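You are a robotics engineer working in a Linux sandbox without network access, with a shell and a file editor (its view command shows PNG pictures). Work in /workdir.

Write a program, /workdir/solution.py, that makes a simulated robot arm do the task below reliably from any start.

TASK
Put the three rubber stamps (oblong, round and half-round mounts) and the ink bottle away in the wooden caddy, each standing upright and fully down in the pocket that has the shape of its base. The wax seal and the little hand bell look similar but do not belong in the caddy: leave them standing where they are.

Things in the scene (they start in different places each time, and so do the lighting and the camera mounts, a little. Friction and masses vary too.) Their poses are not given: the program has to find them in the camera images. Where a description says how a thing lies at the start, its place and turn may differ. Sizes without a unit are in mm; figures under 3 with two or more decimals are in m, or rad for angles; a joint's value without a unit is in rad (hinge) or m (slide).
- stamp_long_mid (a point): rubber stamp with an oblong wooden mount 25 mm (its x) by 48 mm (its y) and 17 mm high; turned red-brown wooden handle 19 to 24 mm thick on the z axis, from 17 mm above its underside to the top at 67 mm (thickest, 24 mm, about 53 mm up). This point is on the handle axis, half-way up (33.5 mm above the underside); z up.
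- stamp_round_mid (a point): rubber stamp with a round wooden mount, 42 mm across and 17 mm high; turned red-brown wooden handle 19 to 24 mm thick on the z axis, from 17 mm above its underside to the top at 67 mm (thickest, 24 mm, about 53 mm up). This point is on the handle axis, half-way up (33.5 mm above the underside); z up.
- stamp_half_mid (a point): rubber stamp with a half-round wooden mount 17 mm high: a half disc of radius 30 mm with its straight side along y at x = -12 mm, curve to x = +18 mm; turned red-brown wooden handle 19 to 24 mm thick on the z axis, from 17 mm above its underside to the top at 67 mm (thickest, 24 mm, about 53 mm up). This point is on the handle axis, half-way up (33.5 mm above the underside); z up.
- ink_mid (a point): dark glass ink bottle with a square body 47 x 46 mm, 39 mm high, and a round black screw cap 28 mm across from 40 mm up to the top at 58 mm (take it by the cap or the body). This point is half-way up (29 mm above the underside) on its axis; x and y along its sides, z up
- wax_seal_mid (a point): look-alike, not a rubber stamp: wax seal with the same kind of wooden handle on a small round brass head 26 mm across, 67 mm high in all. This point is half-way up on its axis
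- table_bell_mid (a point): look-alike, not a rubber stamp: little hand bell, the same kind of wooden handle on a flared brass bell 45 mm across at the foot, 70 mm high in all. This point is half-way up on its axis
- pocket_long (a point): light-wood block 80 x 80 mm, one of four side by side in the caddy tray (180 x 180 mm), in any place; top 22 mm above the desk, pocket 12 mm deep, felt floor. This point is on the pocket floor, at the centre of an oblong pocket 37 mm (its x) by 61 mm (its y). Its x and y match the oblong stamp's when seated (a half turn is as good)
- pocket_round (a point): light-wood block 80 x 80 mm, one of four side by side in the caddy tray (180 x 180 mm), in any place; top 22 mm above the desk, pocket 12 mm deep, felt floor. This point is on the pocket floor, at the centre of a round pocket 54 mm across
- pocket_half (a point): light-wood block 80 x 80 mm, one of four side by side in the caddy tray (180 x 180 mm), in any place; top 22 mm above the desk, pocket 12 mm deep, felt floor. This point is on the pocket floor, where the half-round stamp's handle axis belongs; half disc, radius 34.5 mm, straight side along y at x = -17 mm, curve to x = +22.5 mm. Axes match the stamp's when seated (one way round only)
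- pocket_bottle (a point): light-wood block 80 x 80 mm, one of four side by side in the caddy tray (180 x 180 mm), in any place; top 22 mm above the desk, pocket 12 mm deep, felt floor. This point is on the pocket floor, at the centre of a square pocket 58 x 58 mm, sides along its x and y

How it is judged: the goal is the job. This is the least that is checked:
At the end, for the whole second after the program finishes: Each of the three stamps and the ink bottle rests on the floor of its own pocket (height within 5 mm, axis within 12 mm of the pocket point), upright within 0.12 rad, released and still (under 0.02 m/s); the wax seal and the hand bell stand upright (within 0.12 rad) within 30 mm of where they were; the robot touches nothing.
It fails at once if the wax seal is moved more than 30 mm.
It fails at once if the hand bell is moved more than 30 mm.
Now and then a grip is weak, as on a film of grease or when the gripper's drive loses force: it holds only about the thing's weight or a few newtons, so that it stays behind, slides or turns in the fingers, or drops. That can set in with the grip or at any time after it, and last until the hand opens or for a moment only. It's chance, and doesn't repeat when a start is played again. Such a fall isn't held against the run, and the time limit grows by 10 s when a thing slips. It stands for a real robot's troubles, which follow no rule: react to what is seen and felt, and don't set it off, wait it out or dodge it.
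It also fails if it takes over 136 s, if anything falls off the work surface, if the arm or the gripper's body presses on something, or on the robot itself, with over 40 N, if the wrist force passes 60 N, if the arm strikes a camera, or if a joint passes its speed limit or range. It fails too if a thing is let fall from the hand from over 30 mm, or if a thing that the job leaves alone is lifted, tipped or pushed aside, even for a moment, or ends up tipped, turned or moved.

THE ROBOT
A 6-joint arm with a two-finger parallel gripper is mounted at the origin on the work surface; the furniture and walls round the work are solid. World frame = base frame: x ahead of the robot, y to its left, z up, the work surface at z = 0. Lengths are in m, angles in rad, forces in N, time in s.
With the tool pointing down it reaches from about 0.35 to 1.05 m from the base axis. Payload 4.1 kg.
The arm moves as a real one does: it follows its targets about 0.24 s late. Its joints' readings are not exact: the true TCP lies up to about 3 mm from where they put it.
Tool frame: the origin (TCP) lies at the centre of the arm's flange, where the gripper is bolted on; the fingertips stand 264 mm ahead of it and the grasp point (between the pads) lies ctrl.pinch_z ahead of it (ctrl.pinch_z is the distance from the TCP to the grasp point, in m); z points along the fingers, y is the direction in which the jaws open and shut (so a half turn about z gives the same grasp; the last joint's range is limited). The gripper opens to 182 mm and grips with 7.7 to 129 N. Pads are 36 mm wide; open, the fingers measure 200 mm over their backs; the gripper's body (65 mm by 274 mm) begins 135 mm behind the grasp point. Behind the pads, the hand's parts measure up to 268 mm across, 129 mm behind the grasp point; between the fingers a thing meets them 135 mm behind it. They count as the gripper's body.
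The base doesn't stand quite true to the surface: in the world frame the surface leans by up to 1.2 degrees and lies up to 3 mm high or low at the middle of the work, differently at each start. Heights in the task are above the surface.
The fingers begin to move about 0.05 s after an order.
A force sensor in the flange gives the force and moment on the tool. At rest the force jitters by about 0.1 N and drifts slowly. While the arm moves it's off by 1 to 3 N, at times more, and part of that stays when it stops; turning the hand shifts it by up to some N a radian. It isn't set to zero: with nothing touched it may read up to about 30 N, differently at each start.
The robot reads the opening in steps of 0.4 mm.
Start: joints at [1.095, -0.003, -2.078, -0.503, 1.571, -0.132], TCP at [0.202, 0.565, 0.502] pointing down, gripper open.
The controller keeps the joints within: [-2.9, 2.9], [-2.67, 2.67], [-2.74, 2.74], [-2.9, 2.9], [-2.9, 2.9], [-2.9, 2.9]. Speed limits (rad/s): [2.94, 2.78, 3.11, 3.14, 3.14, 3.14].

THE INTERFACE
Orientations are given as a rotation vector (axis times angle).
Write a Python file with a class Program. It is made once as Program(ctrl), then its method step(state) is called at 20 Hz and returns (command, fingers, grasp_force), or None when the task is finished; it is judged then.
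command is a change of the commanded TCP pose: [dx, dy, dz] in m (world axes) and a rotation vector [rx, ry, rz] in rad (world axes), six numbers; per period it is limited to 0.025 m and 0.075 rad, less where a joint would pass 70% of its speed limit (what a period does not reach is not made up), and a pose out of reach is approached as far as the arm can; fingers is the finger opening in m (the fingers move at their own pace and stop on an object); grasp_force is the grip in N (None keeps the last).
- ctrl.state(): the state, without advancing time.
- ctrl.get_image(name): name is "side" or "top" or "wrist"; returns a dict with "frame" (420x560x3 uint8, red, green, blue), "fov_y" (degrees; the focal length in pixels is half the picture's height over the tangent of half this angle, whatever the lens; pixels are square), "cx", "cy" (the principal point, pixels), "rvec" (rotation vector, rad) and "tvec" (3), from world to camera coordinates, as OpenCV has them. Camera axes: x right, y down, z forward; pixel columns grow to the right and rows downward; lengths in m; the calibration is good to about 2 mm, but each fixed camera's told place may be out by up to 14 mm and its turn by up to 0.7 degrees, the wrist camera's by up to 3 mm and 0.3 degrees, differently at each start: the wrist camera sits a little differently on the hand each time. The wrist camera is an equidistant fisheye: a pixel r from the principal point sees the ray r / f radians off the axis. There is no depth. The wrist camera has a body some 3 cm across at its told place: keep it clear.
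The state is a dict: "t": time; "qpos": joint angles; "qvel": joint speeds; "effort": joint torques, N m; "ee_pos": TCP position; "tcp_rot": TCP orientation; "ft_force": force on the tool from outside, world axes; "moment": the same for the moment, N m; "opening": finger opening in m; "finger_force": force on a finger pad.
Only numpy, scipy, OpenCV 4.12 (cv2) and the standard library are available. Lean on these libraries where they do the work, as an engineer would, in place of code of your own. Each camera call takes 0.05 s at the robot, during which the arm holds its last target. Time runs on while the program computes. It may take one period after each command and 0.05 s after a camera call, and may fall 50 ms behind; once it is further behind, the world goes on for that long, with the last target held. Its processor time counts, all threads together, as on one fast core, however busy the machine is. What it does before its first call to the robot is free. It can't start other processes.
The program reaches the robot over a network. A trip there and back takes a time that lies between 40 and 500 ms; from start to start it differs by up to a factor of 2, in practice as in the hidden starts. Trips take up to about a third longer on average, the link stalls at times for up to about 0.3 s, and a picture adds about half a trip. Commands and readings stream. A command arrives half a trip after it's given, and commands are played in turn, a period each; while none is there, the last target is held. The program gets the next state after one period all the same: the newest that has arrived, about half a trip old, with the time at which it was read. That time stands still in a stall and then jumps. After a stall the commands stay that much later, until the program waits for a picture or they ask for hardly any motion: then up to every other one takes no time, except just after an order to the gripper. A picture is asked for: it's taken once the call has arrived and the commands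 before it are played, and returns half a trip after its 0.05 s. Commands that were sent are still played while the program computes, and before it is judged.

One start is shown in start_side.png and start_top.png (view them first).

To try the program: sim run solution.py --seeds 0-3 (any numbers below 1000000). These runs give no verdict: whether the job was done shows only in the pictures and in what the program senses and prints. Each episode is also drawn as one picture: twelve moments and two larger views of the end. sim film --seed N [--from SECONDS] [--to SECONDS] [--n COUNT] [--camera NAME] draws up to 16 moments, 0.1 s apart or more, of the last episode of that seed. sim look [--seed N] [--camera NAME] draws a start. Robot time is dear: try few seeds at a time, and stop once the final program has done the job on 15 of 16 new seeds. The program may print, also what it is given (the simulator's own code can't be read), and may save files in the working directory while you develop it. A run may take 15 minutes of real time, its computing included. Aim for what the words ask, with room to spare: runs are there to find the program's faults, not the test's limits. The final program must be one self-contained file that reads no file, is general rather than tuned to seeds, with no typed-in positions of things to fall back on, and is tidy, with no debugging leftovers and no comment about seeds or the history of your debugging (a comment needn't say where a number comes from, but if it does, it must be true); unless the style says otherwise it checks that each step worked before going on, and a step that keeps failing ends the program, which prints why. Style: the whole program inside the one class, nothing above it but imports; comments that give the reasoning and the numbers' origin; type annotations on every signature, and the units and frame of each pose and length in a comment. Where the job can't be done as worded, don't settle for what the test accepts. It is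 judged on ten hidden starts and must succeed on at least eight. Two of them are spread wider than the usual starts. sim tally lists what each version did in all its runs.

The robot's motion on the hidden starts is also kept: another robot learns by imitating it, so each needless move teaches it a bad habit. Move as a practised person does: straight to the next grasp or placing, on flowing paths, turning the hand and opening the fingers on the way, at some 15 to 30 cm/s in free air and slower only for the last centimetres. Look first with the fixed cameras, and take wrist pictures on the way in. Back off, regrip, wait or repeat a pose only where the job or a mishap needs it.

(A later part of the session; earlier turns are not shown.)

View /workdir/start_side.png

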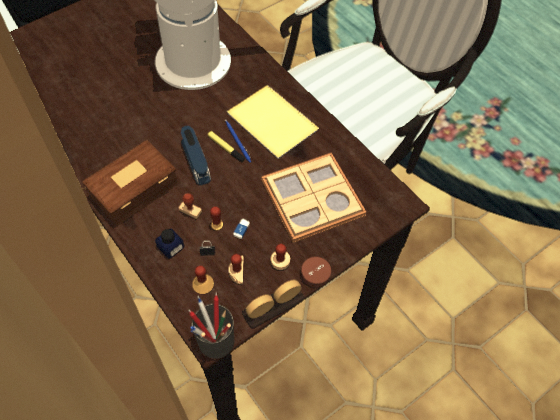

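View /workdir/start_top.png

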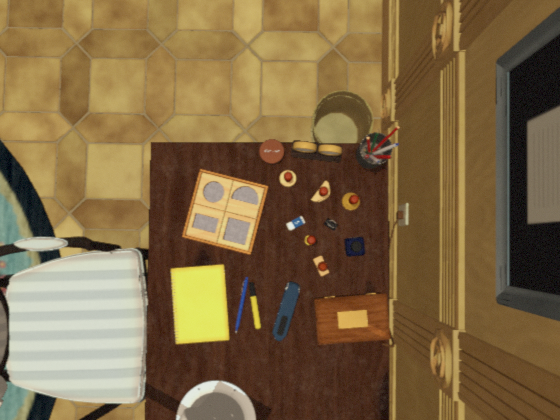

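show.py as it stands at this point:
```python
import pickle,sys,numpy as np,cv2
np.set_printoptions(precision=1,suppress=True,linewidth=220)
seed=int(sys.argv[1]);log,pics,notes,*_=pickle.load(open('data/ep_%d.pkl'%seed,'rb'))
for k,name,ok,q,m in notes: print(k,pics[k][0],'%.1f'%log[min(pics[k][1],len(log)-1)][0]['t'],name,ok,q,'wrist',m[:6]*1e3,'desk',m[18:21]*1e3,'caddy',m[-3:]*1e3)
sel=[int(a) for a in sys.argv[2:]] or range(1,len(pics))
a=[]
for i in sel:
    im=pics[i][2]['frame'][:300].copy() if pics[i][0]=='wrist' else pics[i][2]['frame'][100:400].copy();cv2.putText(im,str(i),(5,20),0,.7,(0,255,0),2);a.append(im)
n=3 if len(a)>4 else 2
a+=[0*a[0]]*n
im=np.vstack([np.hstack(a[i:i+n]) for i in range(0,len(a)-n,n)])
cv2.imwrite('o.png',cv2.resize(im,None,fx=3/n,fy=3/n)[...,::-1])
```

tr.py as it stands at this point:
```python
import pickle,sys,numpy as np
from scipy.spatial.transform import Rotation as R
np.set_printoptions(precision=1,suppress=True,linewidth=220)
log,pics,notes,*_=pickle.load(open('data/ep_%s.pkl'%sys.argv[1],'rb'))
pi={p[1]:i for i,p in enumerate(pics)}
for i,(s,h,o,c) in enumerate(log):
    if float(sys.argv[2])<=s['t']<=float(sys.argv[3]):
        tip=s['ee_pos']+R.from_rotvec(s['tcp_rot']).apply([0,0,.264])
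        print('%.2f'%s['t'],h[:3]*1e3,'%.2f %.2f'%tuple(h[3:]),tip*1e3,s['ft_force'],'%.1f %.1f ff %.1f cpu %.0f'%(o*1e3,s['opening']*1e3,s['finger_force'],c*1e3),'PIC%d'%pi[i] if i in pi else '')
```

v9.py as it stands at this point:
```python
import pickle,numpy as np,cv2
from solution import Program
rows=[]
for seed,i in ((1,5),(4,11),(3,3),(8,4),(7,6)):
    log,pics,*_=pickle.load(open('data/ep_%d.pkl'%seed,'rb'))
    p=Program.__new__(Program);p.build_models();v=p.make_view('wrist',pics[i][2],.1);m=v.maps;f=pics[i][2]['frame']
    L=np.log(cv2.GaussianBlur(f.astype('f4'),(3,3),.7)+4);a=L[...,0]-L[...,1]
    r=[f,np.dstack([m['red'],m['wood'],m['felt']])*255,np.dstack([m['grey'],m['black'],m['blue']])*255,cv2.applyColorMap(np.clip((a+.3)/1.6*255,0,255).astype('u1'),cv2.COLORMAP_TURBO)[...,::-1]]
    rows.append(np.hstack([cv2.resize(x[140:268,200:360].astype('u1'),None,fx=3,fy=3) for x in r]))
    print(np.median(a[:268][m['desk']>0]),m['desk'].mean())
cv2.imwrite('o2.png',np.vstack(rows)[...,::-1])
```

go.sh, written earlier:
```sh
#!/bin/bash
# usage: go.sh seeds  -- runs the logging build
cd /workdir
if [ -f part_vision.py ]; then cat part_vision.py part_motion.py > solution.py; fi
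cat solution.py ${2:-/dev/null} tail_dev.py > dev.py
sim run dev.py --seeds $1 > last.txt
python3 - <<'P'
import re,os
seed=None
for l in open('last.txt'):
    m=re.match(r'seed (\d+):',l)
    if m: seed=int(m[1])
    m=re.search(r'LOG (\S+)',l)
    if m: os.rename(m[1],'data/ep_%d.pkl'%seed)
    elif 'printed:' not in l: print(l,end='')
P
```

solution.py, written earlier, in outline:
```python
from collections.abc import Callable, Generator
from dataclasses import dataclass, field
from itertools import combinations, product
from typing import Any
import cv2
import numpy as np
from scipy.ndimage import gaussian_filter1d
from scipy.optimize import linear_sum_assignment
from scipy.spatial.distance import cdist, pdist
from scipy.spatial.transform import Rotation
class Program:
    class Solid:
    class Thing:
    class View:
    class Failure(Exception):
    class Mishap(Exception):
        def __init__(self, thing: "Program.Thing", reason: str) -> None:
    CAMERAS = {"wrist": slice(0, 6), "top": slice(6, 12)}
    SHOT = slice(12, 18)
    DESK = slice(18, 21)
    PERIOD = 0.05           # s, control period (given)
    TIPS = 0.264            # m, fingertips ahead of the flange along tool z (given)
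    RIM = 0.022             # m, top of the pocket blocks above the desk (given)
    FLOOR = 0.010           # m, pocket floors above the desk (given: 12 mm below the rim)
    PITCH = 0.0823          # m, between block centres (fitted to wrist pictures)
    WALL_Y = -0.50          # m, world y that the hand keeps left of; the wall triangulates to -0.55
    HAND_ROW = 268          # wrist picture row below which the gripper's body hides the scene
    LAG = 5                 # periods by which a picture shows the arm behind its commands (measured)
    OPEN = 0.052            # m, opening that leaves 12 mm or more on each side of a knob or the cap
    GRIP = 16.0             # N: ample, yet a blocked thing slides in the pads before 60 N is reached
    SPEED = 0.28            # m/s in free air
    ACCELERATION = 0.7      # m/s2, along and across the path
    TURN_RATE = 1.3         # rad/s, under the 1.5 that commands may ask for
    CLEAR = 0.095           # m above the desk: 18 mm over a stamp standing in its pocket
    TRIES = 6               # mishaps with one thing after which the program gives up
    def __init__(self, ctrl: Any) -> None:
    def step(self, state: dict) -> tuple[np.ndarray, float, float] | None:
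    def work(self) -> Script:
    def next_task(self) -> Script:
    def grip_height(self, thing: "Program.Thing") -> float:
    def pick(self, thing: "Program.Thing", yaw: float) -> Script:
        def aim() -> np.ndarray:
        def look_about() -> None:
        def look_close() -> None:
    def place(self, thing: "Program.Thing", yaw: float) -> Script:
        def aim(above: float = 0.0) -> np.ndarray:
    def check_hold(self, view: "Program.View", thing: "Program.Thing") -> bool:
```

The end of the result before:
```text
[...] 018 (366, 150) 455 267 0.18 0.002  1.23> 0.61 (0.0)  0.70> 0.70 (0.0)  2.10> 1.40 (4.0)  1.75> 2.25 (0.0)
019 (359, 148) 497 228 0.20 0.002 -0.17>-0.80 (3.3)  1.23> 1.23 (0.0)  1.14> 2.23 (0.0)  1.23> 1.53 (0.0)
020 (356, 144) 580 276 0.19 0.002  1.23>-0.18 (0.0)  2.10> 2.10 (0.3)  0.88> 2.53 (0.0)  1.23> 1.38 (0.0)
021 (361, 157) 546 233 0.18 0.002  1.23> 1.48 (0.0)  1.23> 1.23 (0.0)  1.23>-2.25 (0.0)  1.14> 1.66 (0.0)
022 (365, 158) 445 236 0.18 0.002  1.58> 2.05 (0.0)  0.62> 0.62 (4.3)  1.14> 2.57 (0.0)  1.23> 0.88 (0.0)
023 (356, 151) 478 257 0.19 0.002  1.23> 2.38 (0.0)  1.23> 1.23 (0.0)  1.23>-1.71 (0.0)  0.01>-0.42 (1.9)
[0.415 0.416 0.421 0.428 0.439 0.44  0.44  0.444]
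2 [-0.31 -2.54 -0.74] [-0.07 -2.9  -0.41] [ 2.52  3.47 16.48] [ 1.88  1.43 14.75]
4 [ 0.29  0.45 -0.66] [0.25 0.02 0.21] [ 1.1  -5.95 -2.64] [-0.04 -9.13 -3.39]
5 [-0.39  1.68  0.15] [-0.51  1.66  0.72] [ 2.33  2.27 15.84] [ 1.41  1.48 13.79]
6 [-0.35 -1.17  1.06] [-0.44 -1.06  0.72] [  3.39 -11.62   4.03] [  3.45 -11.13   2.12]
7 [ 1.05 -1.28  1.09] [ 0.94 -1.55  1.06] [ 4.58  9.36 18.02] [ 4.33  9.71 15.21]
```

```bash
cd /workdir; mkdir -p data/v1; mv data/ep_*.pkl data/v1/; time ./go.sh 6-13
```

```text
seed 6: ran (33.72 s, 0.16 s of it while the program computed)
  peaks (forces smoothed over 0.04 s; joint_speed as a share of its limit): {'wrist_N': 6.1, 'joint_speed': 0.25}
    All four things are in their pockets.
    holds [(-2.0, 0.01, 0.92), (-2.3, 0.01, 1.0), (-1.7, 0.0, 1.0), (1.4, 0.04, 0.88)]
seed 7: ran (32.56 s, 0.15 s of it while the program computed)
  peaks (forces smoothed over 0.04 s; joint_speed as a share of its limit): {'wrist_N': 12.67, 'joint_speed': 0.31}
    All four things are in their pockets.
    holds [(0.2, 0.01, 0.88), (0.2, 0.0, 1.0), (-2.0, 0.03, 0.81), (-1.6, 0.06, 0.8)]
seed 8: ran (34.92 s, 0.14 s of it while the program computed)
  peaks (forces smoothed over 0.04 s; joint_speed as a share of its limit): {'wrist_N': 7.56, 'joint_speed': 0.44}
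    19.0 s: the ink bottle slipped out of the fingers.
    All four things are in their pockets.
    holds [(-1.7, 0.03, 0.78), (-1.6, 0.01, 0.95), (-9.3, 0.08, 0.89), (0.3, 0.0, 1.0)]
seed 9: ran (17.47 s, 0.47 s of it while the program computed)
  peaks (forces smoothed over 0.04 s; joint_speed as a share of its limit): {'wrist_N': 30.09, 'joint_speed': 0.37}
    9.1 s: the ink bottle is not seen down in its pocket.
    search [] None
    search [] None
    Stopped: the ink bottle cannot be found again.
    holds [(-1.8, 0.12, 0.4)]
seed 10: ran (35.13 s, 0.17 s of it while the program computed)
  peaks (forces smoothed over 0.04 s; joint_speed as a share of its limit): {'wrist_N': 7.74, 'joint_speed': 0.35}
    All four things are in their pockets.
    holds [(-2.3, 0.0, 1.0), (0.9, 0.01, 0.83), (0.2, 0.0, 0.96), (0.7, 0.0, 1.0)]
seed 11: ran (33.95 s, 0.15 s of it while the program computed)
  peaks (forces smoothed over 0.04 s; joint_speed as a share of its limit): {'wrist_N': 6.19, 'joint_speed': 0.39}
    All four things are in their pockets.
    holds [(-4.7, 0.01, 1.0), (1.6, 0.0, 0.94), (2.3, 0.01, 0.73), (1.4, 0.03, 0.83)]
seed 12: ran (34.68 s, 0.14 s of it while the program computed)
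  peaks (forces smoothed over 0.04 s; joint_speed as a share of its limit): {'wrist_N': 32.6, 'joint_speed': 0.22}
    All four things are in their pockets.
    holds [(-1.7, 0.0, 0.91), (-1.1, 0.0, 1.0), (1.0, 0.01, 1.0), (0.8, 0.02, 0.68)]
seed 13: ran (33.87 s, 0.14 s of it while the program computed)
  peaks (forces smoothed over 0.04 s; joint_speed as a share of its limit): {'wrist_N': 17.87, 'joint_speed': 0.43}
    All four things are in their pockets.
    holds [(0.9, 0.03, 0.7), (0.8, 0.05, 0.48), (-0.4, 0.0, 0.84), (2.5, 0.01, 0.88)]
seed 6 drawn, picture: /workdir/pics/film_43_6.png
seed 7 drawn, picture: /workdir/pics/film_43_7.png
seed 8 drawn, picture: /workdir/pics/film_43_8.png
seed 9 drawn, picture: /workdir/pics/film_43_9.png
seed 10 drawn, picture: /workdir/pics/film_43_10.png
seed 11 drawn, picture: /workdir/pics/film_43_11.png
seed 12 drawn, picture: /workdir/pics/film_43_12.png
seed 13 drawn, picture: /workdir/pics/film_43_13.png
8 run

real	1m41.403s
user	0m0.048s
sys	0m0.010s
```

```bash
cd /workdir; python3 show.py 9 | tail -12| cut -c1-70; python3 tr.py 9 4.4 9.3 | awk 'NR%2==0'; echo; python3 tr.py 8 17.9 19.2
cat > forces.py <<'E'
import pickle,sys,numpy as np
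from scipy.spatial.transform import Rotation as R
from scipy.ndimage import median_filter
np.set_printoptions(precision=1,suppress=True,linewidth=220)
for seed in sys.argv[1:]:
    log=pickle.load(open('data/ep_%s.pkl'%seed,'rb'))[0]
    F=np.array([l[0]['ft_force'] for l in log]);d=np.linalg.norm(F-median_filter(F,(31,1),mode='nearest'),axis=1);last=-9
    for i in np.nonzero(d>7)[0]:
        if i-last>10:
            j=i+np.argmax(d[i:i+10]);s=log[j][0];tip=s['ee_pos']+R.from_rotvec(s['tcp_rot']).apply([0,0,.264])
            print(seed,'t %.2f'%s['t'],'dF %.0f'%d[j],F[j]-F[max(i-5,0)],'cmd',log[j][1][:3]*1e3,'tip',tip*1e3,'open %.1f'%(s['opening']*1e3))
        last=i
E
python3 forces.py 6 7 8 9 10 11 12 13
```

View /workdir/o.png

```text
2 wrist 3.1 hand bell False None wrist [ 0.2 -0.1 -0.1  1.6  0.6  1. ]
3 wrist 3.7 fingers True [0.97, 0.97] wrist [-0.5  0.1 -0.4  2.5 -1.7 
3 wrist 3.7 caddy True [1.0, 0.93, 0.97, 0.86] wrist [-0.4  0.2 -0.5  
3 wrist 3.7 ink bottle True [0.97, 1.0] wrist [-0.4  0.2 -0.6  2.9 -2.
4 wrist 4.8 ink bottle True [1.0, 1.0] wrist [-0.4  0.3 -0.6  3.1 -1.9
5 wrist 6.7 caddy True [1.0, 0.88, 1.0, 0.95, 0.92] wrist [-0.5  0.2 -
6 wrist 8.7 caddy True [1.0, 0.85, 1.0, 0.92, 0.89] wrist [-0.5  0.2 -
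6 wrist 8.7 ink bottle False [0.32, 0.13] wrist [-0.5  0.2 -0.5  2.7 -
7 wrist 10.9 caddy True [1.0, 0.88, 1.0, 1.0, 0.95] wrist [-0.5  0.1 -
8 wrist 12.7 caddy True [1.0, 0.88, 1.0, 0.95, 0.8] wrist [-0.5 -0.  -
9 wrist 13.9 caddy True [1.0, 0.93, 1.0, 1.0, 0.77] wrist [-0.5 -0.1 -
10 wrist 15.8 caddy True [1.0, 0.83, 0.93, 0.98, 0.91] wrist [-0.5 -0.
4.46 [ 454.3 -118.8   45.7] 1.23 0.00 [ 453.9 -118.4   48.2] [-2.1 -1.  -3.5] 52.0 52.1 ff 0.0 cpu 0 
4.56 [ 454.3 -118.8   45.7] 1.23 0.00 [ 454.  -118.5   46.9] [-2.  -1.5 -2.7] 0.0 52.1 ff 0.0 cpu 1 
4.66 [ 454.3 -118.8   45.7] 1.23 0.00 [ 454.5 -118.8   46.9] [-2.2 -1.7 -2.6] 0.0 50.2 ff 0.0 cpu 0 
4.76 [ 454.3 -118.8   45.7] 1.23 0.00 [ 454.7 -118.9   47. ] [-2.  -2.1 -2.6] 0.0 31.0 ff 0.0 cpu 0 
5.02 [ 454.3 -118.8   50.1] 1.23 0.00 [ 454.9 -118.7   46.9] [-4.6 -1.   3.8] 0.0 25.7 ff 16.2 cpu 0 
5.12 [ 454.3 -118.8   61.5] 1.23 0.00 [ 454.9 -118.7   46.9] [-4.7 -0.7  3.9] 0.0 25.7 ff 16.2 cpu 0 
5.22 [ 454.3 -118.8   79.7] 1.23 0.00 [ 454.9 -118.7   46.9] [-4.3 -0.9  4.1] 0.0 25.7 ff 16.2 cpu 0 
5.32 [ 454.7 -118.4  100.5] 1.23 0.00 [ 453.2 -117.9   47.4] [-1.  -2.4 -5.8] 0.0 25.7 ff 15.9 cpu 0 
5.42 [ 458.8 -114.3  115.5] 1.23 0.00 [ 448.8 -116.    52.2] [-1.  -1.6 -5.5] 0.0 25.7 ff 15.9 cpu 0 
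5.52 [ 467.2 -105.8  126.6] 1.24 0.00 [ 446.3 -114.8   64.2] [-3.6 -0.7 -5. ] 0.0 25.7 ff 15.9 cpu 0 
5.62 [481.1 -91.9 134.2] 1.25 0.00 [ 448.5 -115.8   82.4] [-1.9 -1.8 -4.7] 0.0 25.7 ff 15.9 cpu 0 
5.72 [499.9 -72.9 137.3] 1.26 0.00 [ 452.3 -117.    99.8] [-2.1 -4.6 -4.2] 0.0 25.7 ff 15.9 cpu 1 
5.82 [519.4 -53.4 137.3] 1.28 0.00 [ 458.8 -112.9  113.3] [-2.8 -2.8 -4.5] 0.0 25.7 ff 15.9 cpu 0 
5.92 [538.8 -33.8 137.3] 1.30 0.00 [ 469.9 -102.9  123.2] [-4.1 -2.4 -5.9] 0.0 25.7 ff 15.9 cpu 0 
6.02 [558.3 -14.2 137.3] 1.31 0.00 [486.3 -88.8 131.6] [-1.5 -1.6 -3.5] 0.0 25.7 ff 15.9 cpu 0 
6.12 [577.4   5.  134.8] 1.33 0.00 [504.4 -71.7 135. ] [-2.6 -2.1 -4.7] 0.0 25.7 ff 15.9 cpu 0 
6.22 [591.9  19.5 127.6] 1.34 0.00 [522.9 -53.1 135.6] [-2.1 -0.7 -5.2] 0.0 25.7 ff 15.9 cpu 0 
6.32 [600.8  28.5 116.8] 1.34 0.00 [542.1 -34.3 135.5] [-2.1 -0.4 -3.9] 0.0 25.7 ff 15.9 cpu 0 
6.42 [605.3  33.  102.3] 1.35 0.00 [560.8 -15.7 133.8] [-2.  -1.  -4.3] 0.0 25.7 ff 15.9 cpu 0 
6.52 [606.   33.7  87.9] 1.35 0.00 [574.9   0.6 127.6] [ 0.   0.5 -4.6] 0.0 25.7 ff 15.9 cpu 0 
6.62 [606.   33.7  78.1] 1.35 0.00 [586.9  12.7 119. ] [-1.  -0.  -4.6] 0.0 25.7 ff 15.9 cpu 0 
6.88 [606.   33.7  78.1] 1.35 0.00 [599.3  25.4  87.7] [-2.  -1.1 -5.4] 0.0 25.7 ff 15.9 cpu 0 
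6.97 [606.   33.7  78.1] 1.35 0.00 [601.2  27.7  81. ] [-2.5 -1.  -4.9] 0.0 25.7 ff 15.9 cpu 0 
7.08 [606.   33.7  78.1] 1.35 0.00 [602.5  30.3  78.8] [-1.9 -1.2 -5. ] 0.0 25.7 ff 15.9 cpu 0 
7.17 [606.   33.7  78.1] 1.35 0.00 [603.3  32.2  78.4] [-2.8 -1.5 -4.9] 0.0 25.7 ff 15.9 cpu 0 
7.28 [605.9  33.8  74.1] 1.35 0.00 [604.8  33.3  79. ] [-2.1 -1.1 -4.6] 0.0 25.7 ff 15.9 cpu 0 
7.38 [605.8  33.9  68.3] 1.35 0.00 [605.9  33.8  79.3] [-1.9 -1.7 -4.5] 0.0 25.7 ff 15.9 cpu 0 
7.47 [605.6  34.1  62.5] 1.35 0.00 [606.3  34.   79. ] [-3.1 -1.4 -4.5] 0.0 25.7 ff 15.9 cpu 1 
7.58 [605.5  34.2  56.9] 1.35 0.00 [607.5  34.5  77.4] [-2.3 -1.2 -4.9] 0.0 24.9 ff 16.2 cpu 0 
7.67 [605.3  34.3  52.8] 1.35 0.00 [608.8  34.5  73.6] [-2.5 -1.3 -3.9] 0.0 24.9 ff 15.9 cpu 0 
7.78 [605.3  34.3  52.8] 1.35 0.00 [610.3  34.5  69.2] [-2.5 -1.2 -4.2] 0.0 24.9 ff 15.9 cpu 0 
7.88 [605.3  34.3  52.8] 1.35 0.00 [610.4  34.5  63.7] [-1.7 -0.7 -4.7] 0.0 24.9 ff 15.9 cpu 0 
7.97 [605.3  34.3  58.5] 1.35 0.00 [608.7  35.2  58.5] [-5.6  5.2 20.4] 0.0 24.9 ff 17.0 cpu 0 
8.07 [605.3  34.3  58.5] 1.35 0.00 [610.   35.6  58.1] [-10.2   0.7  26.5] 52.0 24.9 ff 17.3 cpu 0 
8.18 [605.3  34.3  58.5] 1.35 0.00 [610.1  35.5  57.6] [-3.8 -1.5 -6.7] 52.0 26.4 ff 0.0 cpu 0 
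8.28 [605.3  34.1  62.3] 1.34 0.00 [609.4  35.6  57.2] [-1.6 -1.4 -2.8] 52.0 45.2 ff 0.0 cpu 0 
8.38 [604.9  32.5  71.4] 1.31 0.00 [607.   35.8  56.1] [-2.2 -1.3 -3.5] 52.0 51.3 ff 0.0 cpu 0 
8.47 [603.4  26.3  83.5] 1.26 0.00 [606.   35.8  57.3] [-2.1 -1.1 -3.1] 52.0 52.1 ff 0.0 cpu 0 
8.57 [600.3  13.7  93.6] 1.19 0.00 [604.9  35.9  60.4] [-2.  -1.  -3.6] 52.0 52.1 ff 0.0 cpu 0 
8.68 [596.2  -3.   99.6] 1.09 0.00 [603.   36.   66.5] [-1.6 -0.7 -4.4] 52.0 52.1 ff 0.0 cpu 0 
8.93 [593.3 -14.7 101.5] 1.02 0.00 [600.3  20.2  93.1] [-2.2 -1.6 -2.9] 52.0 52.1 ff 0.0 cpu 0 
9.03 [592.  -19.7 102.1] 0.99 0.00 [600.4  11.1  99.9] [-3.  -2.2 -3.7] 52.0 52.1 ff 0.0 cpu 0 
9.13 [592.  -19.7 102.1] 0.99 0.00 [598.7   3.6 101.6] [-3.1 -2.2 -3. ] 52.0 52.1 ff 0.0 cpu 0 
9.23 [592.  -19.7 102.1] 0.99 0.00 [595.8  -4.8 101.8] [-2.1 -2.1 -3.2] 52.0 52.1 ff 0.0 cpu 0 

17.94 [ 581.3 -228.8   43.7] -0.93 0.00 [ 582.  -229.4   44.9] [ 1.6 14.7  3.5] 0.0 52.1 ff 0.0 cpu 0 
17.99 [ 581.3 -228.8   43.7] -0.93 0.00 [ 581.7 -229.3   44.7] [ 1.6 14.6  3.7] 0.0 52.1 ff 0.0 cpu 0 
18.04 [ 581.3 -228.8   43.7] -0.93 0.00 [ 581.6 -229.2   44.6] [ 1.5 14.8  3.6] 0.0 49.0 ff 0.0 cpu 0 
18.09 [ 581.3 -228.8   43.7] -0.93 0.00 [ 581.6 -229.2   44.6] [ 1.8 14.8  3.8] 0.0 40.2 ff 0.0 cpu 0 
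18.14 [ 581.3 -228.8   43.7] -0.93 0.00 [ 581.6 -229.2   44.6] [ 1.4 14.9  3.7] 0.0 28.7 ff 0.0 cpu 0 
18.19 [ 581.3 -228.8   45.4] -0.93 0.00 [ 581.6 -229.2   44.6] [ 1.4 14.7  2.8] 0.0 26.4 ff 16.0 cpu 12 PIC12
18.39 [ 581.3 -228.8   48.2] -0.93 0.00 [ 581.6 -229.2   44.6] [ 1.3 14.8  4.4] 0.0 26.4 ff 8.5 cpu 0 
18.44 [ 581.3 -228.8   53. ] -0.93 0.00 [ 581.6 -229.2   44.6] [ 1.5 14.8  4.3] 0.0 26.4 ff 8.1 cpu 0 
18.49 [ 581.3 -228.8   59.6] -0.93 0.00 [ 581.6 -229.2   44.6] [ 1.4 14.9  4.4] 0.0 26.4 ff 8.1 cpu 0 
18.54 [ 581.3 -228.8   67.9] -0.93 0.00 [ 581.6 -229.2   44.6] [ 1.6 15.1  4.2] 0.0 26.4 ff 8.0 cpu 0 
18.59 [ 581.3 -228.8   77.9] -0.93 0.00 [ 581.6 -229.2   44.6] [ 1.4 14.7  4.4] 0.0 26.4 ff 8.0 cpu 0 
18.64 [ 581.3 -228.8   89.3] -0.93 0.00 [ 581.6 -229.2   44.7] [ 1.4 15.1  2.2] 0.0 26.4 ff 8.0 cpu 0 
18.69 [ 581.3 -228.4   99.6] -0.93 0.00 [ 580.9 -228.8   45.4] [ 2.5 14.5  2.1] 0.0 26.4 ff 8.0 cpu 1 
18.74 [ 581.5 -226.6  108. ] -0.93 0.00 [ 579.3 -227.9   47.4] [ 1.7 14.5  1.7] 0.0 26.0 ff 8.0 cpu 0 
18.79 [ 581.9 -223.3  115.3] -0.94 0.00 [ 577.7 -227.    51.5] [ 2.7 14.5  2.1] 0.0 25.7 ff 8.0 cpu 0 
18.84 [ 582.3 -219.4  120.3] -0.94 0.00 [ 576.3 -226.3   57.5] [ 4.2 16.   5.2] 0.0 19.9 ff 0.0 cpu 0 
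18.89 [ 582.7 -215.9  123.7] -0.94 0.00 [ 575.4 -225.8   65. ] [ 1.9 15.7  2.8] 0.0 6.9 ff 0.0 cpu 0 
18.94 [ 583.  -213.3  125.8] -0.95 0.00 [ 575.4 -225.8   73.8] [ 0.6 15.7  2.4] 0.0 2.3 ff 0.0 cpu 0 
18.99 [ 583.1 -212.   126.9] -0.95 0.00 [ 575.8 -226.    83.3] [ 1.2 14.5  4. ] 0.0 0.8 ff 0.0 cpu 0 
19.04 [ 583.1 -212.   126.9] -0.95 0.00 [ 576.3 -226.3   92.5] [ 1.2 14.3  4.4] 52.0 0.4 ff 0.0 cpu 0 
19.09 [ 583.1 -212.   126.9] -0.95 0.00 [ 576.5 -226.4  100.7] [ 1.  14.1  4.3] 52.0 0.4 ff 0.0 cpu 0 
19.14 [ 583.1 -212.   126.9] -0.95 0.00 [ 576.4 -226.   107.5] [ 0.8 13.6  4.8] 52.0 0.4 ff 0.0 cpu 0 
19.19 [ 583.1 -212.   126.9] -0.95 0.00 [ 576.6 -224.4  112.9] [ 1.  14.8  4.1] 52.0 3.4 ff 0.0 cpu 0 
7 t 5.43 dF 7 [-1.6  1.2  6.7] cmd [ 559.9 -142.3   55.8] tip [ 560.9 -142.4   33. ] open 22.2
7 t 9.13 dF 13 [-4.1 -4.  11.6] cmd [572.4  80.5  47.3] tip [572.6  80.8  47.4] open 22.2
7 t 12.38 dF 7 [-1.8  0.1  6.7] cmd [ 472.8 -132.6   39.8] tip [ 473.1 -132.4   31.8] open 21.8
8 t 5.20 dF 8 [-1.3  1.9  7.1] cmd [ 466.6 -114.4   53.4] tip [ 467.  -115.6   31.1] open 22.2
8 t 11.25 dF 7 [-2.1  1.3  7. ] cmd [ 436.2 -180.8   38.9] tip [ 437.2 -180.7   31. ] open 22.6
8 t 21.68 dF 8 [-2.   1.6  6.2] cmd [ 578.5 -228.7   76.6] tip [ 579.2 -229.3   44.3] open 26.4
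9 t 5.17 dF 8 [-2.6  0.7  6.7] cmd [ 454.3 -118.8   69.7] tip [ 454.9 -118.7   46.9] open 25.7
9 t 8.07 dF 31 [-8.   2.  30.7] cmd [605.3  34.3  58.5] tip [610.   35.6  58.1] open 24.9
10 t 5.38 dF 7 [-2.6  1.4  6.6] cmd [ 548.9 -153.2   51.8] tip [ 549.  -154.3   43.6] open 26.4
10 t 19.70 dF 8 [-0.8  3.4  7. ] cmd [ 441.1 -270.4   53.3] tip [ 442.1 -270.8   30.5] open 22.2
12 t 5.16 dF 9 [-3.2  0.7  7.9] cmd [571.5 -85.9  80.1] tip [573.1 -85.8  48.6] open 26.0
12 t 11.37 dF 8 [-2.5  1.4  7.2] cmd [ 431.9 -201.5   56.5] tip [ 432.6 -201.3   34.4] open 22.2
12 t 16.25 dF 20 [-5.2  2.7 18.8] cmd [595.5 101.   43.4] tip [596.8 101.9  43.3] open 22.2
12 t 23.92 dF 33 [-5.6  0.1 33. ] cmd [501.2  31.3  41.5] tip [503.3  32.2  41.2] open 23.0
12 t 31.98 dF 33 [-7.9  6.3 30.6] cmd [594.2  16.4  42.9] tip [595.2  15.9  41.9] open 22.2
13 t 5.08 dF 8 [-2.6  0.1  7.5] cmd [ 413.5 -148.    69.2] tip [ 414.  -148.1   46.8] open 26.0
13 t 11.56 dF 8 [-2.7  0.8  7. ] cmd [ 540.1 -224.6   53.6] tip [ 541.2 -224.6   30.8] open 23.4
13 t 18.74 dF 8 [-0.8  2.1  7.3] cmd [ 388.8 -273.1   47. ] tip [ 389.1 -273.7   32.8] open 22.2
13 t 22.54 dF 14 [-7.5 -0.1 12.2] cmd [516.7  75.7  42. ] tip [516.6  75.3  43.3] open 22.2
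13 t 31.21 dF 19 [-5.3  2.3 18.1] cmd [517.2  -6.6  43.6] tip [518.   -6.5  43.6] open 22.6
```

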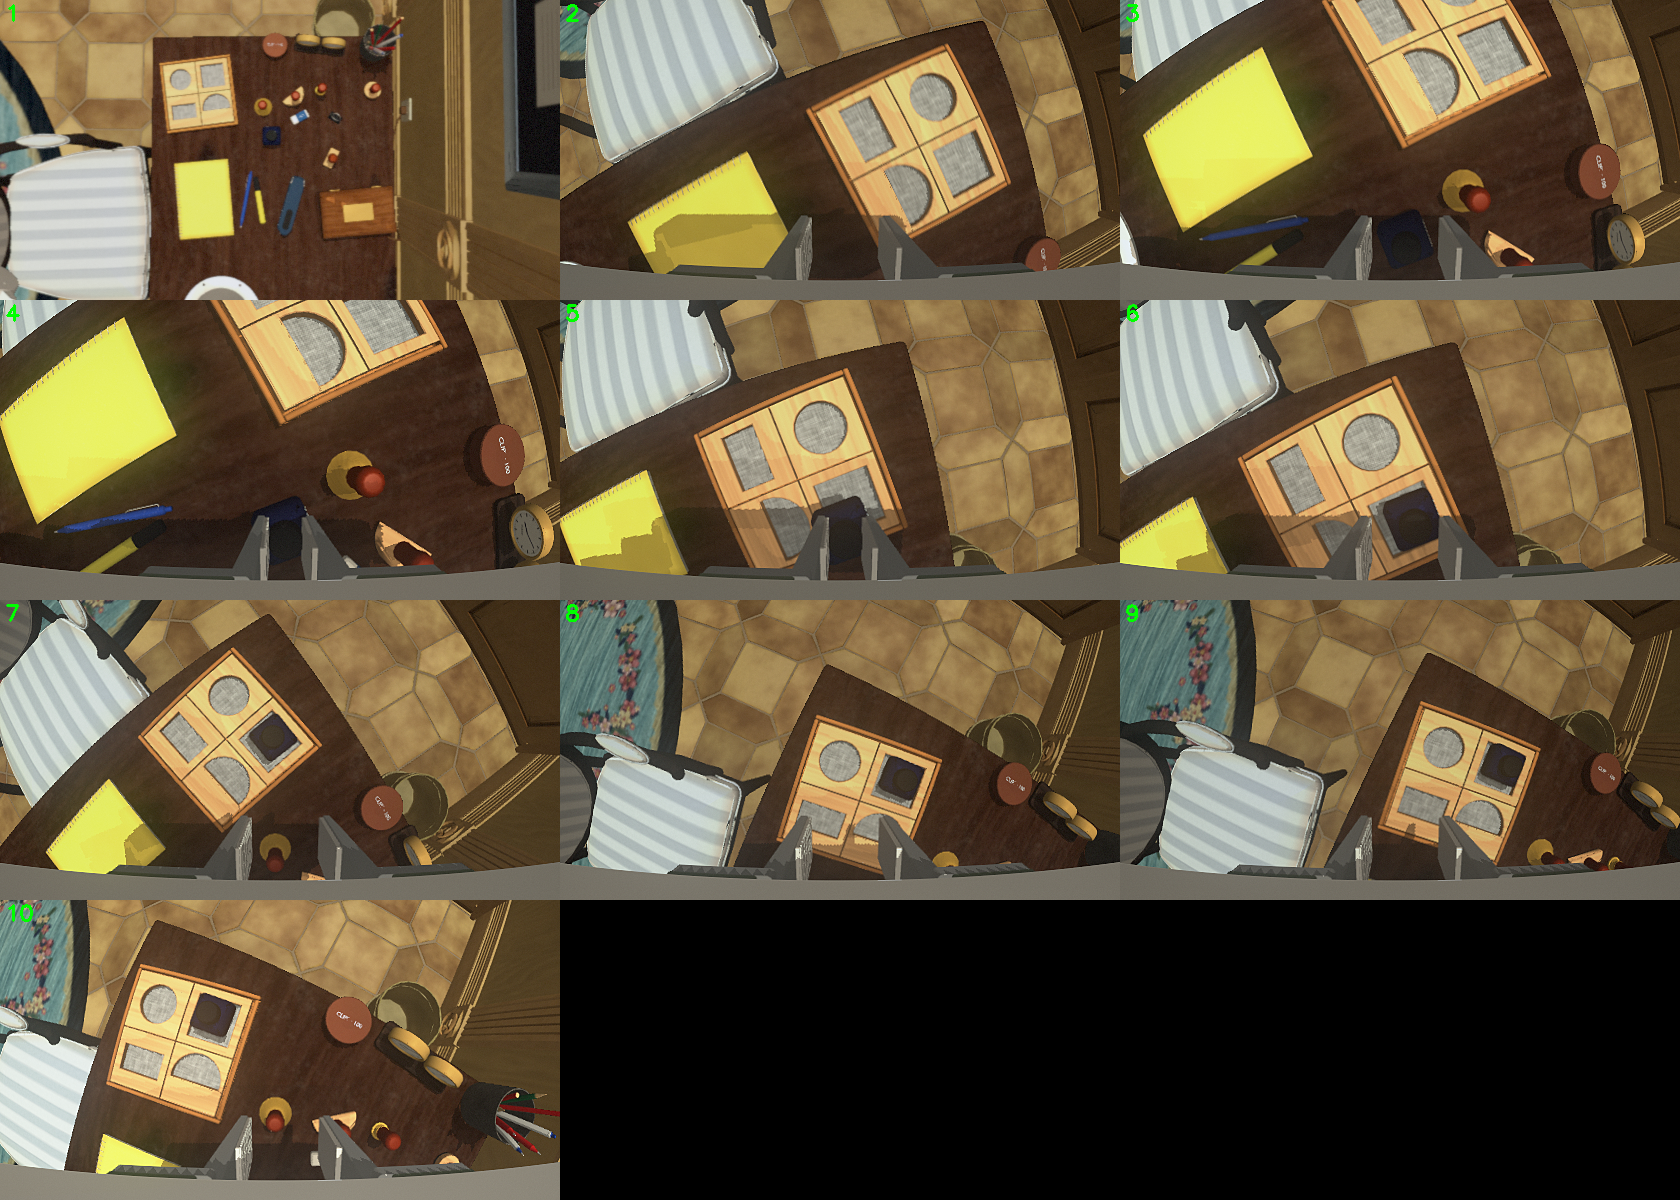

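```bash
cd /workdir; cat > desc.py <<'E'
import pickle,sys,numpy as np
from scipy.spatial.transform import Rotation as R
np.set_printoptions(precision=1,suppress=True,linewidth=220,formatter={'float':lambda x:'%5.1f'%x})
A=[]
for seed in sys.argv[1:]:
    log=pickle.load(open('data/ep_%s.pkl'%seed,'rb'))[0]
    tip=np.array([l[0]['ee_pos']+R.from_rotvec(l[0]['tcp_rot']).apply([0,0,.264]) for l in log]);h=np.array([l[1] for l in log]);o=np.array([l[2] for l in log]);F=np.array([l[0]['ft_force'][2] for l in log])
    for i in np.nonzero((o[1:]>0)&(o[:-1]==0))[0]:
        if log[i][0]['opening']<0.015: continue
        g=h[i-22:i+1];zmin=g[:,2].min();xy=h[i,:2];r=xy/np.hypot(*xy);tn=np.array([-r[1],r[0]])
        seg=tip[i-30:i+6];e=seg[:,:2]-xy
        ks=[np.argmax(seg[:,2]-zmin<z) for z in (.024,.018,.013,.008)]+[31]
        print(seed,'%.1f'%log[i][0]['t'],'rad',(e[ks]@r)*1e3,'tan',(e[ks]@tn)*1e3,'zend %.1f'%((tip[i+1,2]-zmin)*1e3),'F %.0f'%(F[i-3:i+5].max()-F[i-10]),'r %.2f'%np.hypot(*xy));A.append(e[ks]@r)
print(np.mean(A,0)*1e3,np.std(A,0)*1e3)
E
python3 desc.py 6 7 8 9 10 11 12 13
cat > v9.py <<'E'
import pickle,numpy as np,cv2,sys
from solution import Program
rows=[]
for seed,i,y,x in ((9,6,140,200),(9,7,80,200),(9,5,140,200),(9,3,140,200),(8,15,140,200)):
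    log,pics,*_=pickle.load(open('data/ep_%d.pkl'%seed,'rb'))
    p=Program.__new__(Program);p.build_models();v=p.make_view('wrist',pics[i][2],.1);m=v.maps;f=pics[i][2]['frame']
    L=np.log(cv2.GaussianBlur(f.astype('f4'),(3,3),.7)+4);a=L[...,1]-L[...,2]
    r=[f,np.dstack([m['grey'],m['black'],m['blue']])*255,cv2.applyColorMap(np.clip((a+.6)/1.2*255,0,255).astype('u1'),cv2.COLORMAP_TURBO)[...,::-1],cv2.applyColorMap(np.clip((L[...,1]-2.5)/3*255,0,255).astype('u1'),cv2.COLORMAP_TURBO)[...,::-1]]
    rows.append(np.hstack([cv2.resize(q[y:y+128,x:x+160].astype('u1'),None,fx=3,fy=3) for q in r]))
    if i==6: print(f[200:240:5,270:315:5].transpose(2,0,1))
cv2.imwrite('o2.png',np.vstack(rows)[...,::-1])
E
python3 v9.py
```

View /workdir/o2.png

```text
6 8.1 rad [  2.5   1.1   0.2  -0.0  -0.5] tan [  0.1   0.4   0.5   0.5   0.6] zend 2.0 F 1 r 0.63
6 15.4 rad [  1.6   2.6   3.7   3.3   0.8] tan [  0.4   0.3   0.2   0.2   0.5] zend 1.9 F 1 r 0.64
6 23.1 rad [  0.8   0.3  -0.2  -0.3  -0.8] tan [ -0.1   0.0   0.1   0.1   0.6] zend 1.8 F 6 r 0.56
6 30.9 rad [  1.3   0.7   0.2   0.0  -0.5] tan [  0.3   0.4   0.5   0.6   0.7] zend 1.8 F 1 r 0.56
7 9.0 rad [  0.0  -0.5  -0.6  -0.7  -0.1] tan [  0.1   0.3   0.4   0.4   0.3] zend 1.7 F 11 r 0.58
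7 15.0 rad [  0.4  -0.1  -0.3  -0.6  -0.9] tan [ -0.0   0.3   0.3   0.4   0.5] zend 1.5 F 5 r 0.55
7 21.8 rad [  0.6   0.0  -0.2  -0.5  -0.8] tan [ -0.0   0.2   0.3   0.4   0.5] zend 1.8 F 2 r 0.64
7 29.8 rad [  1.2   0.4   0.3   0.1  -0.2] tan [ -0.1   0.2   0.2   0.3   0.4] zend 1.6 F 0 r 0.63
8 7.8 rad [  2.1   1.0   0.4   0.3  -0.2] tan [ -0.3   0.1   0.3   0.4   0.6] zend 1.8 F 1 r 0.55
8 14.5 rad [  0.9   0.5   0.3  -0.1  -0.5] tan [ -0.4  -0.3  -0.2  -0.2  -0.2] zend 1.7 F 0 r 0.55
8 24.8 rad [  2.0   1.1   0.5  -0.4  -0.7] tan [ -3.1  -0.1  -0.0   0.1   0.1] zend 1.8 F 2 r 0.62
8 32.1 rad [  1.2   2.6   3.7   4.3   1.4] tan [ -0.6  -0.7  -0.8  -0.8  -0.4] zend 2.0 F 0 r 0.63
9 8.0 rad [  2.8   5.0   5.0   3.8   4.2] tan [  0.1  -0.1  -0.0   0.2   1.1] zend 5.4 F 31 r 0.61
10 8.3 rad [  1.6   0.9   0.5   0.2  -0.2] tan [  0.3   0.5   0.5   0.6   0.6] zend 2.0 F 1 r 0.57
10 15.3 rad [  1.2   0.4  -0.1  -0.3  -0.9] tan [ -0.0   0.3   0.5   0.5   0.7] zend 1.7 F 0 r 0.48
10 24.1 rad [  0.9   0.2  -0.3  -0.5  -1.1] tan [ -0.1   0.1   0.2   0.3   0.3] zend 1.9 F 0 r 0.50
10 32.2 rad [  1.6   0.7   0.4   0.1  -0.2] tan [  0.1   0.4   0.5   0.6   0.7] zend 2.2 F -0 r 0.56
11 8.5 rad [  2.3   1.3   0.7   0.1  -0.3] tan [  0.0   0.3   0.4   0.5   0.6] zend 1.5 F 3 r 0.52
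11 15.2 rad [ -0.1   1.3   2.3   3.0   1.5] tan [ -0.5  -0.5  -0.5  -0.4  -0.1] zend 1.8 F -0 r 0.60
11 22.8 rad [  0.2  -0.0  -0.2  -0.4  -0.6] tan [  0.3   0.3   0.4   0.4   0.4] zend 1.5 F 0 r 0.54
11 31.3 rad [  0.9   0.3   0.2   0.0  -0.2] tan [ -0.2   0.1   0.2   0.4   0.5] zend 1.6 F 0 r 0.63
12 7.8 rad [  1.1   0.4   0.2  -0.1  -0.5] tan [  0.6   0.7   0.8   0.8   0.8] zend 1.5 F 1 r 0.53
12 16.1 rad [  2.7   2.7   2.7   2.7   1.4] tan [  0.4   0.4   0.4   0.4   0.7] zend 1.6 F 19 r 0.60
12 23.8 rad [ -0.1  -0.4  -0.8  -0.9   1.3] tan [  0.7   0.8   0.9   0.9   0.9] zend 1.6 F 32 r 0.50
12 31.8 rad [ -0.3  -0.7  -1.2  -1.4  -0.0] tan [ -0.6  -0.4  -0.3  -0.3  -0.3] zend 2.2 F 31 r 0.59
13 7.9 rad [  1.6   3.7   5.3   4.1   1.1] tan [  0.2   0.0  -0.2  -0.0   0.4] zend 2.0 F 2 r 0.59
13 14.9 rad [  1.0   0.2   0.0  -0.4  -0.8] tan [ -0.5  -0.4  -0.4  -0.3  -0.3] zend 1.5 F 1 r 0.60
13 22.4 rad [ -0.2   0.5  -0.1  -0.4  -1.0] tan [ -0.4  -0.4  -0.3  -0.3  -0.2] zend 1.5 F 12 r 0.52
13 31.1 rad [  0.8   0.0  -0.2  -0.6   0.4] tan [  0.0   0.2   0.2   0.3   0.2] zend 2.0 F 17 r 0.52
[  1.1   0.9   0.8   0.5   0.0] [  0.9   1.3   1.7   1.6   1.1]
[[[ 54  58  62  57  56  52  54  52  52]
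  [ 63  58  54  58  52  54  56  52  49]
  [ 58  55  56  53  48  50  50  50  46]
  [ 55  56  54  51  53  55  54  46  46]
  [ 52  48  49  54  52  51  50  45  42]
  [ 52  49  51  49  46  44  44  44  43]
  [ 59  47  47  48  43  44  42  45  37]
  [105  43  47  43  46  44  44  41  36]]

 [[ 41  45  51  48  44  44  46  40  45]
  [ 52  48  45  47  46  45  49  45  40]
  [ 50  47  48  44  37  42  40  40  38]
  [ 47  46  45  41  44  46  44  34  38]
  [ 43  39  36  45  44  46  41  34  33]
  [ 41  40  42  39  36  37  37  36  36]
  [ 53  37  37  40  37  34  33  38  25]
  [102  33  40  33  36  36  39  36  29]]

 [[ 31  37  42  44  46  46  44  40  47]
  [ 47  47  46  49  49  49  58  52  48]
  [ 52  47  51  49  22  27  27  52  47]
  [ 43  51  48  31  35  37  38  27  37]
  [ 39  35  26  34  31  33  32  27  30]
  [ 40  37  29  27  27  25  30  27  25]
  [ 48  37  25  31  25  29  28  28  17]
  [ 93  34  37  24  30  28  28  28  27]]]
```

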